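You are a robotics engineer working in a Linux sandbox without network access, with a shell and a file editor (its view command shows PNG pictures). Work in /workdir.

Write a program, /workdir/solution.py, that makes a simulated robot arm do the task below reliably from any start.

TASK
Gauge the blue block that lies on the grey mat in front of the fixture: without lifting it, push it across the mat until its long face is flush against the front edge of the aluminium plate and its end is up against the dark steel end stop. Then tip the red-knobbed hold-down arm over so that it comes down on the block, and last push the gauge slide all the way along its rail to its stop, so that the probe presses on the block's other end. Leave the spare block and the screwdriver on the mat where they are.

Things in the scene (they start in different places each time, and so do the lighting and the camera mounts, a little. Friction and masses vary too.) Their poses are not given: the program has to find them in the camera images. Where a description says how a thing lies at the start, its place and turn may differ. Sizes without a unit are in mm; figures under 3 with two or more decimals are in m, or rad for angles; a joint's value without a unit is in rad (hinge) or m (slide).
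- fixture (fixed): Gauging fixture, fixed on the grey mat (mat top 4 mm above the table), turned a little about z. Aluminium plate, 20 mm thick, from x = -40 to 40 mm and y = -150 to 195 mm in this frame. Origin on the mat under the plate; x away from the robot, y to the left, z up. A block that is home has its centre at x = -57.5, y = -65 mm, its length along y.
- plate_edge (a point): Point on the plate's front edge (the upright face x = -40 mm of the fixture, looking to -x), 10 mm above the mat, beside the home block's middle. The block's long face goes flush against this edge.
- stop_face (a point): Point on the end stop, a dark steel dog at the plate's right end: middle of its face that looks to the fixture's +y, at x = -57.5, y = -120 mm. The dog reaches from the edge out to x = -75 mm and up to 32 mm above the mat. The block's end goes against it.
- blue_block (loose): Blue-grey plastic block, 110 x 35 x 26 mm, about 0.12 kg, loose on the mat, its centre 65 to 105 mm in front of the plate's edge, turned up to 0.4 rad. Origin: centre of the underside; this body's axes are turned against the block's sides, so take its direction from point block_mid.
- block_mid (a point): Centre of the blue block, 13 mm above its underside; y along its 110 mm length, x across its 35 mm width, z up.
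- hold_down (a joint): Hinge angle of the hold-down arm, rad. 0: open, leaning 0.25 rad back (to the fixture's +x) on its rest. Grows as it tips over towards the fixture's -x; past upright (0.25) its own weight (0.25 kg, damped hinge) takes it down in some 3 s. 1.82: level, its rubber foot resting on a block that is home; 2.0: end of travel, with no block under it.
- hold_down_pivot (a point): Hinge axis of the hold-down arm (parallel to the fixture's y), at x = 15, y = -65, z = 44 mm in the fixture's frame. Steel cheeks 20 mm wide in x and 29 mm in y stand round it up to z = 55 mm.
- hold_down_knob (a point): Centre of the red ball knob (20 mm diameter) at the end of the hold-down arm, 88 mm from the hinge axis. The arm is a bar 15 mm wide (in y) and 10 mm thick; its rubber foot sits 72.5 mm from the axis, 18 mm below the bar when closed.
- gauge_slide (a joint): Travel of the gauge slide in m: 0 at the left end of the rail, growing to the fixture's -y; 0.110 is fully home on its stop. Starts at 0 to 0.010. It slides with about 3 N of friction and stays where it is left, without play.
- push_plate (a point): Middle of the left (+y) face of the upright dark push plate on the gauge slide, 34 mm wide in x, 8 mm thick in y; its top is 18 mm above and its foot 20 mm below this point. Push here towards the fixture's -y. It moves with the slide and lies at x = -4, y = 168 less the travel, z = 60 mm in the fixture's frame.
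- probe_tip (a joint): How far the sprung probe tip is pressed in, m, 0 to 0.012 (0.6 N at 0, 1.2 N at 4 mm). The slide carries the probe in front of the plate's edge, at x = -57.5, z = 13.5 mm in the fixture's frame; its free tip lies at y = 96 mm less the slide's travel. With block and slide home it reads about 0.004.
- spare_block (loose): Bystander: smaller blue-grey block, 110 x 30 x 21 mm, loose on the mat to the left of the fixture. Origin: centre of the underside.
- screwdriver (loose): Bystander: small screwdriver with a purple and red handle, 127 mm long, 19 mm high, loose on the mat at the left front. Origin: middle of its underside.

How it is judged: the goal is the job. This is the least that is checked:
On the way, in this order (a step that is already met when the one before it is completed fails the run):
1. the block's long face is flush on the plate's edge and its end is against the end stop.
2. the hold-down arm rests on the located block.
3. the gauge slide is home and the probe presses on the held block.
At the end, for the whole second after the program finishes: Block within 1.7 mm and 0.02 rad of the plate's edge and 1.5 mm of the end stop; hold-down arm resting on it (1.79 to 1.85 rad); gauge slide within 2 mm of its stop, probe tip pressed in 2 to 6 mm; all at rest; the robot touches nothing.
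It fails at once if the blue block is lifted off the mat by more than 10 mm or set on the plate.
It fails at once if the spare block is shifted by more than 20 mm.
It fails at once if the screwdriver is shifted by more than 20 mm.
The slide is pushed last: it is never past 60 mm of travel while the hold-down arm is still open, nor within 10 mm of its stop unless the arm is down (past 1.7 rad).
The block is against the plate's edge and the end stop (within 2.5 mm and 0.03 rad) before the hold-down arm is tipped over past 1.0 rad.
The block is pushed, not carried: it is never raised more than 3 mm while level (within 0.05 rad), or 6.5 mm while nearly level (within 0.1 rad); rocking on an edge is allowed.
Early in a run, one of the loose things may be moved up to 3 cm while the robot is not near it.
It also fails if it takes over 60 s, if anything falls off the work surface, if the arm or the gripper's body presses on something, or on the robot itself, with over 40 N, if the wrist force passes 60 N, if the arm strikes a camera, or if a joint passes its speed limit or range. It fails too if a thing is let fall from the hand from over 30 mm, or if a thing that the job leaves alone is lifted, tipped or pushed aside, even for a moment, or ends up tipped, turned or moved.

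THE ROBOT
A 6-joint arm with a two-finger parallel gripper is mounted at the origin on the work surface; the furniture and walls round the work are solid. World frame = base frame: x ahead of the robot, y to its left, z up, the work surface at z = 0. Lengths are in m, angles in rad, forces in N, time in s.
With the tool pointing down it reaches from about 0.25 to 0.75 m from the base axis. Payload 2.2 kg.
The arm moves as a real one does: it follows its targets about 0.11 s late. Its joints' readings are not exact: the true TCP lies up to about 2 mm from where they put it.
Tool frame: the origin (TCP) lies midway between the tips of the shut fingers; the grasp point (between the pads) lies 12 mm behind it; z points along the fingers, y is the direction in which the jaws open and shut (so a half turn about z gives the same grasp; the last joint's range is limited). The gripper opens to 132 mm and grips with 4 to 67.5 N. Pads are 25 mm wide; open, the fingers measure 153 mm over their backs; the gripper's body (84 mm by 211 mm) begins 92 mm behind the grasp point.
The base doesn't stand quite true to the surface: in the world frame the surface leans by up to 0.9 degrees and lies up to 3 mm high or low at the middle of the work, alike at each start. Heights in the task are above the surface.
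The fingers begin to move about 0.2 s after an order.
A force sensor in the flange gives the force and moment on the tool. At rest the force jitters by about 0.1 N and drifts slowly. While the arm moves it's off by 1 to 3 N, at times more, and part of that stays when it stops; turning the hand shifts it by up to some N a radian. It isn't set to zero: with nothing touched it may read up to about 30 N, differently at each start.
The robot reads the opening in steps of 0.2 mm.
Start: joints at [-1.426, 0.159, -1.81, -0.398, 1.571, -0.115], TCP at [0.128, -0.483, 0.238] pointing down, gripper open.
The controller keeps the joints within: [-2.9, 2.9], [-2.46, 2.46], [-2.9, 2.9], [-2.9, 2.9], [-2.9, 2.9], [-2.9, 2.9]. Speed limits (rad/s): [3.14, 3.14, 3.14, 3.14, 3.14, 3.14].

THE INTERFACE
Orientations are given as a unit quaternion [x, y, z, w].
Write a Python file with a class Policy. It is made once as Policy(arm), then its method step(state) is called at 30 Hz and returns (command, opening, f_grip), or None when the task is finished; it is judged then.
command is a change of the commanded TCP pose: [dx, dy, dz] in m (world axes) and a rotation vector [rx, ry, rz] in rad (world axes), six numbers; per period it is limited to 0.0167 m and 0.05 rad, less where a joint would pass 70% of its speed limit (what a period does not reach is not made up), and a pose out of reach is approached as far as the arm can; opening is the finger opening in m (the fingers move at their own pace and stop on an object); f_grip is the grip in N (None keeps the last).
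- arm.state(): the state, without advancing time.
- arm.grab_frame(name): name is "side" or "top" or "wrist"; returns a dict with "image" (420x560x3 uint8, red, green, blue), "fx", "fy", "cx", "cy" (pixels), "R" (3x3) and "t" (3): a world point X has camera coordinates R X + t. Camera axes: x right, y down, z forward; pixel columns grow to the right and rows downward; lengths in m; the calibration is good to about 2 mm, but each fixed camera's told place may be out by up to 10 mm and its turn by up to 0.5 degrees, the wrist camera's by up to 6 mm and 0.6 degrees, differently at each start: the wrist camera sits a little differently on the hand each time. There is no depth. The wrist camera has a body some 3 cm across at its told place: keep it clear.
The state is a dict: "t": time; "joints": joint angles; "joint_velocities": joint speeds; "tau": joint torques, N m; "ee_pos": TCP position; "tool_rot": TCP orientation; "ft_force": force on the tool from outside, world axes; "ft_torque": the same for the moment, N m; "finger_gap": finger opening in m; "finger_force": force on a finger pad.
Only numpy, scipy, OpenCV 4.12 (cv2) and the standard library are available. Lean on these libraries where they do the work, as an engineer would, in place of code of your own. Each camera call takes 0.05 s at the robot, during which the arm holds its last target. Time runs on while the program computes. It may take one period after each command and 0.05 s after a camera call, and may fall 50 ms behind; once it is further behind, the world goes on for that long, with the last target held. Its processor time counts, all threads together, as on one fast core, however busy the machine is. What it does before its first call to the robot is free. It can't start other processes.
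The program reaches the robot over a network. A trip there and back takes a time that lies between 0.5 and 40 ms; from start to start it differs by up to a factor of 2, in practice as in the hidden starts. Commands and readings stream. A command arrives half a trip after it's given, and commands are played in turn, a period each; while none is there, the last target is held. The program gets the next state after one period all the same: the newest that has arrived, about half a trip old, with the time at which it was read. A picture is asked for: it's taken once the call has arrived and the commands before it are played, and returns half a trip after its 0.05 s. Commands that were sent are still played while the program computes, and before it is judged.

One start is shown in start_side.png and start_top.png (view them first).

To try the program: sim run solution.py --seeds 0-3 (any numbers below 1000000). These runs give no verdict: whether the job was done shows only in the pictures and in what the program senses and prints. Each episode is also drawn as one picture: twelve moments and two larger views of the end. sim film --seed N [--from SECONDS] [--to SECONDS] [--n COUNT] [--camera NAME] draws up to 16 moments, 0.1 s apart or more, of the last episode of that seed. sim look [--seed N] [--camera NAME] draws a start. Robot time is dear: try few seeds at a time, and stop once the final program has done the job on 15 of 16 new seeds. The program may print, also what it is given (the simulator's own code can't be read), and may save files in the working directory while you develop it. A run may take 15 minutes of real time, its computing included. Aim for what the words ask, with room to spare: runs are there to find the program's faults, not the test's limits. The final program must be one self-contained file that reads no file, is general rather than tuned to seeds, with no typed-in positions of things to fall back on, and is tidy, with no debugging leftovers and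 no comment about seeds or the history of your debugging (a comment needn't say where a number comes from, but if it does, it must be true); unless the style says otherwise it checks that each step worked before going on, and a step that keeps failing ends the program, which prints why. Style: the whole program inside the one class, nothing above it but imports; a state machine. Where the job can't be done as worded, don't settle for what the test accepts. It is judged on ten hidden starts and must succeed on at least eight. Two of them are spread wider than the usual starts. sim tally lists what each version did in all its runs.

View /workdir/start_side.png

View /workdir/start_top.png

```bash
cd /workdir; ls -la; sim --help; sim run --help; sim look --help; sim film --help; nproc; python -c "import matplotlib; print(matplotlib.__version__)"
```

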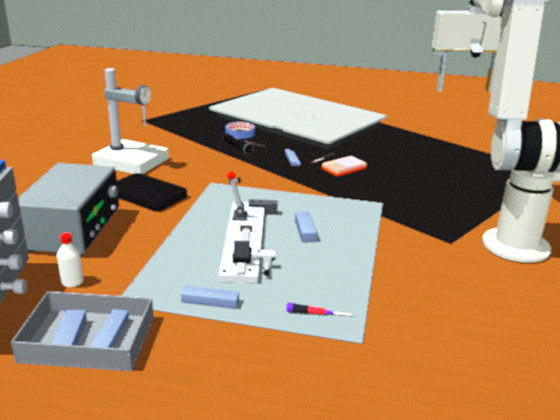

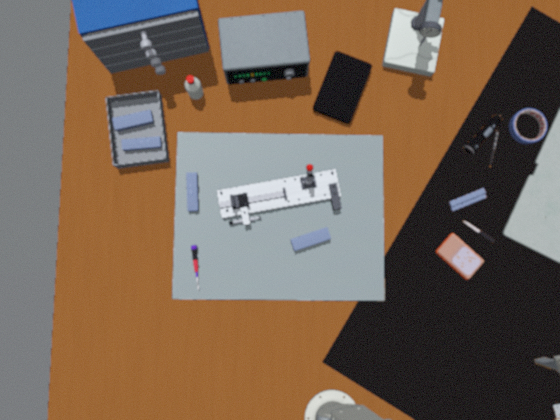

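```text
total 792
drwxr-xr-x  3 agent agent   4096 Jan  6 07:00 .
drwxr-xr-x 23 root  root    4096 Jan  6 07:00 ..
drwxr-xr-x  2 agent agent   4096 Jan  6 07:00 pics
-rw-r--r--  1 agent agent 398889 Jan  1  1970 start_side.png
-rw-r--r--  1 agent agent 393227 Jan  1  1970 start_top.png
usage: sim [-h] {run,look,film,tally} ...

positional arguments:
  {run,look,film,tally}

options:
  -h, --help            show this help message and exit
usage: sim run [-h] [--seeds SEEDS] [--film] program

positional arguments:
  program

options:
  -h, --help     show this help message and exit
  --seeds SEEDS
  --film
usage: sim look [-h] [--seed SEED] [--camera CAMERA]

options:
  -h, --help       show this help message and exit
  --seed SEED
  --camera CAMERA
usage: sim film [-h] [--seed SEED] [--from START] [--to STOP] [--n N]
                [--camera CAMERA]

options:
  -h, --help       show this help message and exit
  --seed SEED
  --from START
  --to STOP
  --n N
  --camera CAMERA
4
Traceback (most recent call last):
  File "<string>", line 1, in <module>
    import matplotlib; print(matplotlib.__version__)
    ^^^^^^^^^^^^^^^^^
ModuleNotFoundError: No module named 'matplotlib'
```

```bash
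cd /workdir; ls pics; for s in 1 2 3; do sim look --seed $s --camera top; done; sim look --seed 1 --camera wrist; 
cat > probe.py <<'E'
import numpy as np, cv2, pickle
class Policy:
    def __init__(s, arm):
        s.arm=arm
        np.set_printoptions(precision=4,suppress=True)
        print(arm.state())
        for n in ['side','top','wrist']:
            f=arm.grab_frame(n); print(n,{k:v for k,v in f.items() if k!='image'}, -f['R'].T@f['t'])
    def step(s,st): return None
E
sim run probe.py --seeds 0
```

```text
picture: /workdir/pics/look_1.png
picture: /workdir/pics/look_2.png
picture: /workdir/pics/look_3.png
picture: /workdir/pics/look_4.png
seed 0: ran (1.47 s)
  peaks (forces smoothed over 0.04 s; joint_speed as a share of its limit): {'wrist_N': 0.03, 'joint_speed': 0.0}
  printed:
    {'t': 0.0, 'joints': array([-1.4256,  0.1595, -1.8106, -0.3971,  1.5708, -0.1146]), 'joint_velocities': array([ 0.0017, -0.0008, -0.0034, -0.0013, -0.0024, -0.0001]), 'tau': array([  0.1395, -22.7246,  11.78  ,  -2.992 ,   0.0106,   0.0033]), 'ee_pos': array([ 0.1283, -0.4827,  0.2376]), 'tool_rot': array([ 0.7927, -0.6096, -0.0008, -0.0008]), 'ft_force': array([  8.7215,  16.8434, -28.2179]), 'ft_torque': array([ 0.577 , -0.0273,  0.1627]), 'finger_force': 0.0, 'finger_gap': 0.13239599999999999}
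    side {'fx': 603.5912447572127, 'fy': 603.5912447572127, 'cx': 270.8678543866926, 'cy': 213.49440615001157, 'R': array([[-0.978 , -0.2086, -0.0012],
           [-0.0907,  0.4301, -0.8982],
           [ 0.1879, -0.8784, -0.4395]]), 't': array([0.5505, 0.0746, 1.4038])} [0.2814 1.3159 0.6846]
    top {'fx': 500.54889046691363, 'fy': 500.54889046691363, 'cx': 283.20257759377, 'cy': 215.7495366558904, 'R': array([[-0.0002, -1.    , -0.0009],
           [-0.9956,  0.0003, -0.0932],
           [ 0.0932,  0.0009, -0.9956]]), 't': array([0.1733, 0.56  , 1.3684])} [0.4301 0.1719 1.4148]
    wrist {'fx': 381.00731175245124, 'fy': 381.00731175245124, 'cx': 280.99964168760965, 'cy': 211.9394029591719, 'R': array([[-0.9664, -0.2571,  0.0003],
           [-0.248 ,  0.9325,  0.2624],
           [-0.0677,  0.2535, -0.965 ]]), 't': array([-0.0159,  0.4481,  0.5737])} [ 0.1346 -0.5675  0.436 ]
1 run
```

```bash
cd /workdir; python -c "
import cv2,numpy as np
a=[cv2.imread(f'pics/look_{i}.png') for i in (1,2,3,4)]
print([x.shape for x in a])
cv2.imwrite('m.png',np.vstack([np.hstack(a[:2]),np.hstack(a[2:])]))
t=cv2.imread('start_top.png');s=cv2.imread('start_side.png')
cv2.imwrite('m2.png',np.vstack([cv2.resize(t[140:280,170:390],None,fx=5,fy=5,interpolation=cv2.INTER_CUBIC),cv2.resize(s[160:320,150:370],None,fx=5,fy=5,interpolation=cv2.INTER_CUBIC)]))
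"; ls pics
```

View /workdir/m.png

View /workdir/m2.png

```text
[(420, 560, 3), (420, 560, 3), (420, 560, 3), (420, 560, 3)]
look_1.png
look_2.png
look_3.png
look_4.png
```

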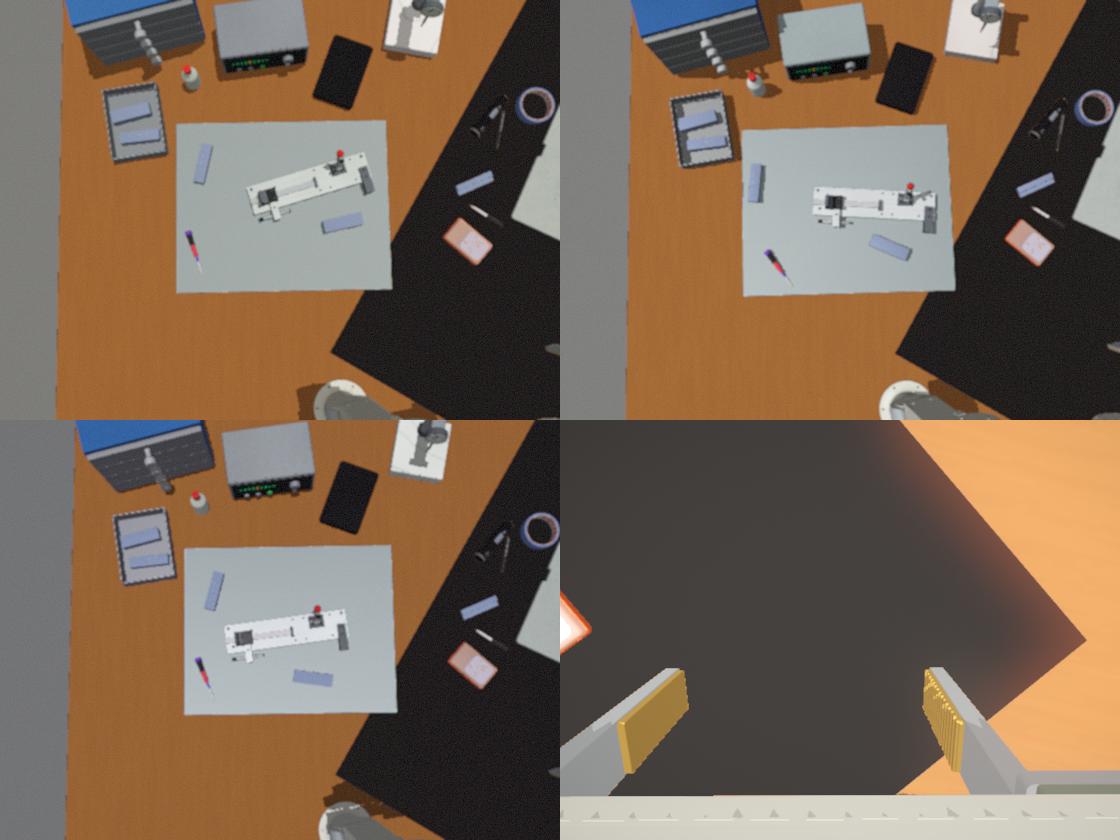

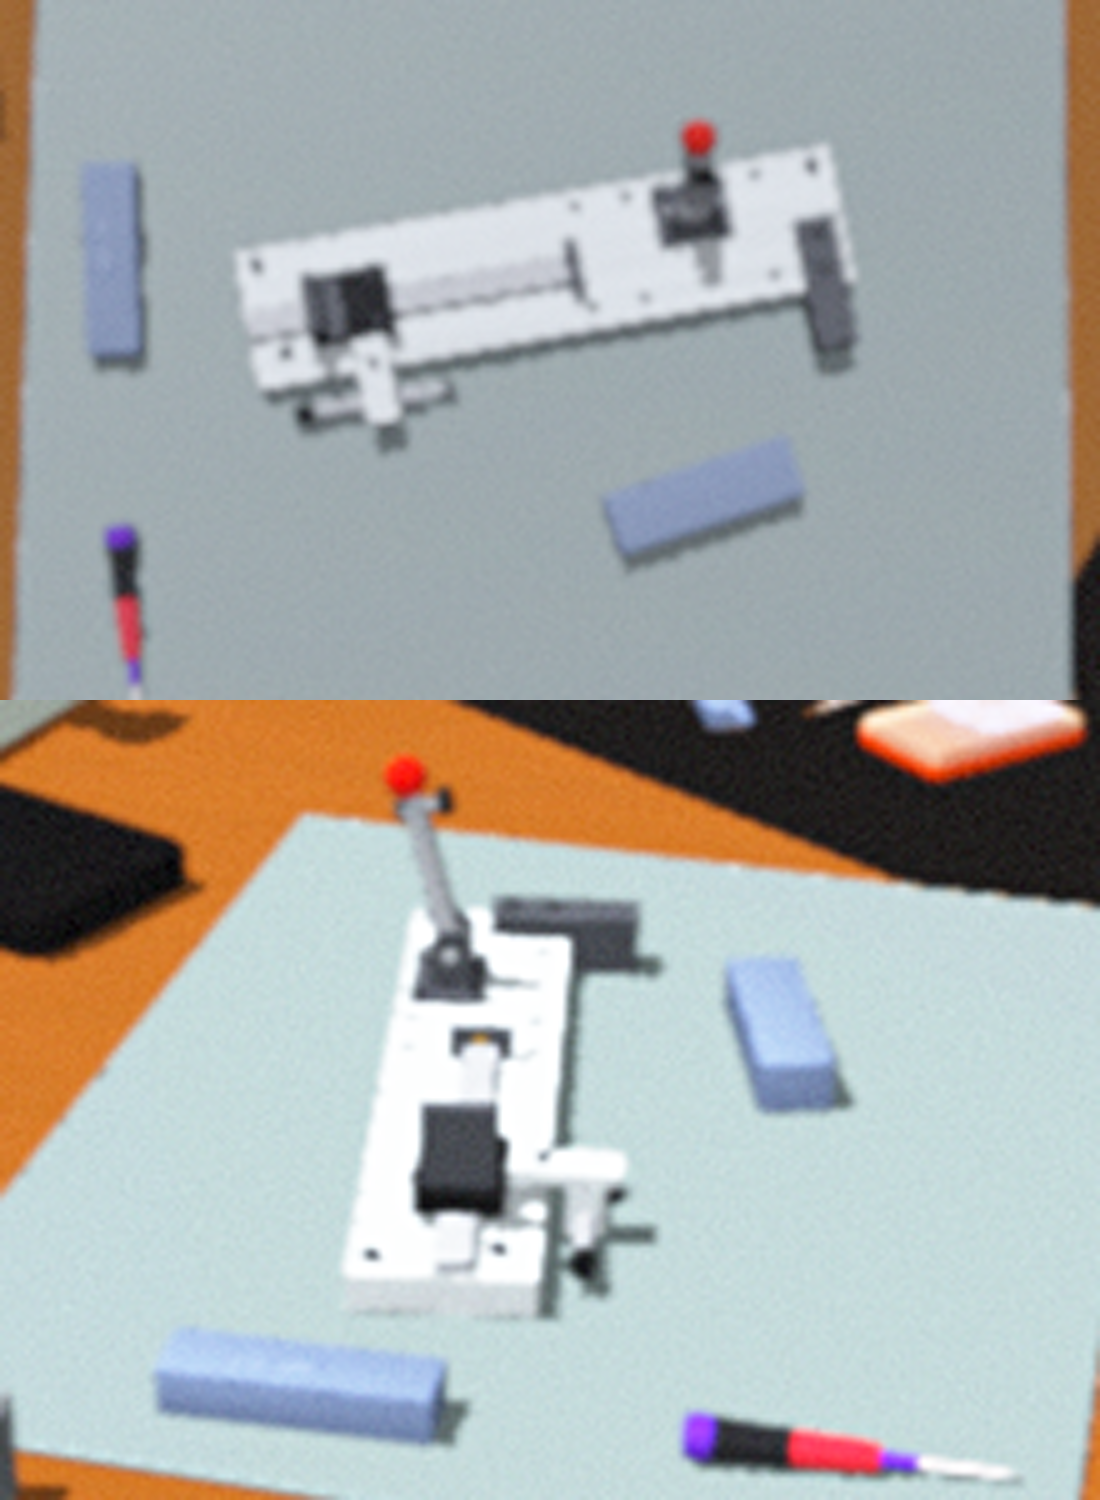

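```bash
cd /workdir; mkdir -p d; cat > probe.py <<'E'
import numpy as np, cv2, pickle
from scipy.spatial.transform import Rotation as Rot
class Policy:
    def __init__(s, arm):
        s.arm=arm; st=arm.state(); s.st=st
        s.p=st['ee_pos'].copy(); s.r=Rot.from_quat(st['tool_rot']); s.o=0.132
        s.g=s.run(); s.fr={}; s.log=[]
    def down(s,y): return Rot.from_euler('z',y)*Rot.from_euler('x',np.pi)
    def move(s,p,r,T):
        p0,r0=s.p.copy(),s.r; rv=(r*r0.inv()).as_rotvec(); n=int(T*30); a0=0
        for i in range(1,n+1):
            a=(1-np.cos(np.pi*i/n))/2
            d=np.r_[(np.array(p)-p0),rv]*(a-a0); a0=a; s.p=s.p+d[:3]
            yield d
        s.r=r
    def wait(s,T):
        for i in range(int(T*30)): yield np.zeros(6)
    def snap(s,k,c):
        s.fr[k]=(s.arm.grab_frame(c),s.st); cv2.imwrite(f'd/{k}.png',s.fr[k][0]['image'][...,::-1])
        print(k,s.st['t'],(s.st['ee_pos']-s.p).round(4),s.st['joints'].round(2),s.st['ft_force'].round(1))
    def run(s):
        s.snap('top','top'); s.snap('side','side')
        yield from s.move([.42,-.15,.25],s.down(-.4),1.6)
        yield from s.move([.50,.12,.2],s.down(0.15),1.3); yield from s.wait(.5)
        s.snap('w0','wrist'); s.o=0.0
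        yield from s.move([.48,.08,.10],s.down(0.15),1.); yield from s.wait(.8)
        s.snap('w1','wrist')
        yield from s.move([.37,.08,.02],s.down(0.15),1.); yield from s.wait(.5)
        s.snap('w2','wrist'); f0=s.st['ft_force']
        while s.st['ft_force'][2]-f0[2]<5 and s.p[2]>-0.01:
            s.p[2]-=0.01/30; yield np.r_[0,0,-0.01/30,0,0,0]
        yield from s.wait(.5)
        yield from s.move([.37,.08,.25],s.down(0.15),1.)
        yield from s.move([.25,.62,.30],s.down(0.2),2.); yield from s.wait(.4)
        s.snap('s0','side')
        yield from s.move([.25,.62,.30],s.down(1.77),1.8); yield from s.wait(.4)
        s.snap('s1','side'); s.o=0.06; yield from s.wait(1.); s.snap('s2','side')
        pickle.dump((s.fr,s.log),open('d/probe.pkl','wb'))
    def step(s,st):
        s.st=st; s.log.append((st,s.p.copy()))
        d=next(s.g,None)
        return None if d is None else (d,s.o,40)
E
sim run probe.py --seeds 0; python -c "
import cv2,numpy as np,pickle
a=[cv2.imread(f'd/{i}.png') for i in 'w0 w1 w2 s0 s1 s2'.split()]
cv2.imwrite('m.png',np.vstack([np.hstack(a[:3]),np.hstack(a[3:])]))
fr,log=pickle.load(open('d/probe.pkl','rb'))
for st,p in log[::1]:
  if p[2]<0.012: print(round(st['t'],3),(p*1e3).round(1),(st['ee_pos']*1e3).round(2),st['ft_force'].round(1))
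print([(round(st['t'],2),round(st['finger_gap'],4)) for st,p in log[100:160:4]])
"
```

View /workdir/m.png

```text
seed 0: ran (17.27 s)
  peaks (forces smoothed over 0.04 s; joint_speed as a share of its limit): {'wrist_N': 30.46, 'joint_speed': 0.62}
  printed:
    top 0.0 [0. 0. 0.] [-1.43  0.16 -1.81 -0.4   1.57 -0.11] [  8.7  16.8 -28.2]
    side 0.0 [0. 0. 0.] [-1.43  0.16 -1.81 -0.4   1.57 -0.11] [  8.7  16.8 -28.2]
    w0 3.5167 [-0.0001 -0.0005  0.0011] [ 0.12  0.24 -1.85 -0.52  1.57 -0.03] [ -4.2   9.2 -28.6]
    w1 5.375 [ 0.0001 -0.0005  0.0008] [ 0.05  0.37 -2.11 -0.91  1.57 -0.1 ] [ -3.8   9.9 -28.3]
    w2 6.9333 [ 0.0004 -0.0007  0.0013] [ 0.06  0.49 -2.54 -1.47  1.57 -0.09] [ -3.7   9.6 -28.1]
    s0 12.5917 [-0.0006 -0.0005  0.0014] [ 1.1   0.58 -0.97  0.02  1.57  0.9 ] [ -4.2   9.1 -28.3]
    s1 14.85 [-0.0011 -0.      0.0009] [ 1.1   0.58 -0.97  0.02  1.57 -0.67] [  4.1  -4.8 -28.2]
    s2 15.9083 [ 0.0003 -0.0002  0.0011] [ 1.1   0.58 -0.97  0.02  1.57 -0.67] [  3.8  -4.  -28.6]
seed 0 drawn, picture: /workdir/pics/film_2_0.png
1 run
7.792 [370.  80.  12.] [370.07  79.57  13.96] [ -3.2   9.9 -28.4]
7.825 [370.   80.   11.7] [370.07  79.57  13.63] [ -3.4   9.7 -28.3]
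7.858 [370.   80.   11.3] [370.07  79.57  13.3 ] [ -3.3   9.5 -27.9]
7.892 [370.  80.  11.] [370.07  79.57  12.97] [ -3.1   9.7 -27.9]
7.925 [370.   80.   10.7] [370.07  79.57  12.63] [ -3.4   9.9 -27.8]
7.958 [370.   80.   10.3] [370.07  79.57  12.3 ] [ -3.6   9.5 -28.1]
7.992 [370.  80.  10.] [370.07  79.57  11.97] [ -3.7   9.2 -28.2]
8.025 [370.   80.    9.7] [370.07  79.57  11.64] [ -3.5   9.3 -28.1]
8.058 [370.   80.    9.3] [370.07  79.57  11.3 ] [ -3.3   9.7 -28.3]
8.092 [370.  80.   9.] [370.07  79.57  10.97] [ -3.5  10.  -27.8]
8.125 [370.   80.    8.7] [370.07  79.57  10.64] [ -3.6   9.7 -27.9]
8.158 [370.   80.    8.3] [370.07  79.57  10.3 ] [ -3.6   9.5 -28. ]
8.192 [370.  80.   8.] [370.07  79.57   9.97] [ -3.4   9.8 -27.6]
8.225 [370.   80.    7.7] [370.07  79.57   9.64] [ -3.6   9.4 -27.6]
8.258 [370.   80.    7.3] [370.07  79.57   9.3 ] [ -3.1   9.4 -27.8]
8.292 [370.  80.   7.] [370.07  79.57   8.97] [ -3.6   9.6 -28. ]
8.325 [370.   80.    6.7] [370.07  79.57   8.64] [ -3.7   8.7 -27.6]
8.358 [370.   80.    6.3] [370.07  79.57   8.3 ] [ -3.8   8.9 -27.7]
8.392 [370.  80.   6.] [370.07  79.57   7.97] [ -4.    9.1 -27.6]
8.425 [370.   80.    5.7] [370.07  79.57   7.64] [ -3.7   9.3 -27.9]
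8.458 [370.   80.    5.3] [370.07  79.57   7.3 ] [ -3.7   9.6 -27.7]
8.492 [370.  80.   5.] [370.07  79.57   6.97] [ -3.5   9.4 -27.9]
8.525 [370.   80.    4.7] [370.07  79.57   6.64] [ -4.    9.6 -27.9]
8.558 [370.   80.    4.3] [370.07  79.57   6.31] [ -3.5   9.6 -27.7]
8.592 [370.  80.   4.] [370.07  79.57   5.97] [ -3.7   9.5 -28.1]
8.625 [370.   80.    3.7] [370.07  79.57   5.64] [ -3.6   9.  -28.2]
8.658 [370.   80.    3.3] [370.07  79.57   5.3 ] [ -3.9   9.1 -28.3]
8.692 [370.  80.   3.] [370.11  79.57   5.02] [ -7.4   9.1 -19.1]
8.725 [370.  80.   3.] [370.13  79.57   4.95] [-15.8   8.2  -3.2]
8.758 [370.  80.   3.] [370.13  79.57   4.95] [-15.6   8.5  -2. ]
8.792 [370.  80.   3.] [370.13  79.57   4.95] [-15.9   8.2  -1.3]
8.825 [370.  80.   3.] [370.13  79.57   4.95] [-16.9   8.1   0. ]
8.858 [370.  80.   3.] [370.13  79.57   4.95] [-16.8   8.   -0.3]
8.892 [370.  80.   3.] [370.13  79.58   4.95] [-16.9   8.1  -0.2]
8.925 [370.  80.   3.] [370.13  79.58   4.95] [-16.7   8.1  -0.3]
8.958 [370.  80.   3.] [370.13  79.57   4.95] [-16.4   8.2  -0.5]
8.992 [370.  80.   3.] [370.13  79.57   4.95] [-16.7   8.3  -0.6]
9.025 [370.  80.   3.] [370.13  79.57   4.95] [-16.6   8.1  -0.7]
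9.058 [370.  80.   3.] [370.13  79.58   4.95] [-16.7   8.3  -0.8]
9.092 [370.  80.   3.] [370.13  79.58   4.95] [-16.9   8.3  -0.7]
9.125 [370.  80.   3.] [370.13  79.58   4.95] [-16.7   8.4  -0.5]
9.158 [370.  80.   3.] [370.13  79.57   4.95] [-16.5   8.2  -0.8]
9.192 [370.  80.   3.] [370.13  79.57   4.95] [-16.9   7.9  -0.7]
9.225 [370.   80.    3.7] [370.13  79.57   4.95] [-16.7   7.8  -0.9]
9.258 [370.   80.    5.7] [370.13  79.57   4.95] [-16.9   8.1  -0.8]
9.292 [370.  80.   9.] [370.13  79.57   4.95] [-16.4   8.1  -1.1]
[(3.45, 0.132), (3.64, 0.132), (3.77, 0.132), (3.91, 0.1081), (4.04, 0.0712), (4.17, 0.0335), (4.31, 0.0037), (4.44, 0.0004), (4.58, 0.0004), (4.71, 0.0004), (4.84, 0.0004), (4.97, 0.0004), (5.11, 0.0004), (5.24, 0.0004), (5.38, 0.0004)]
```

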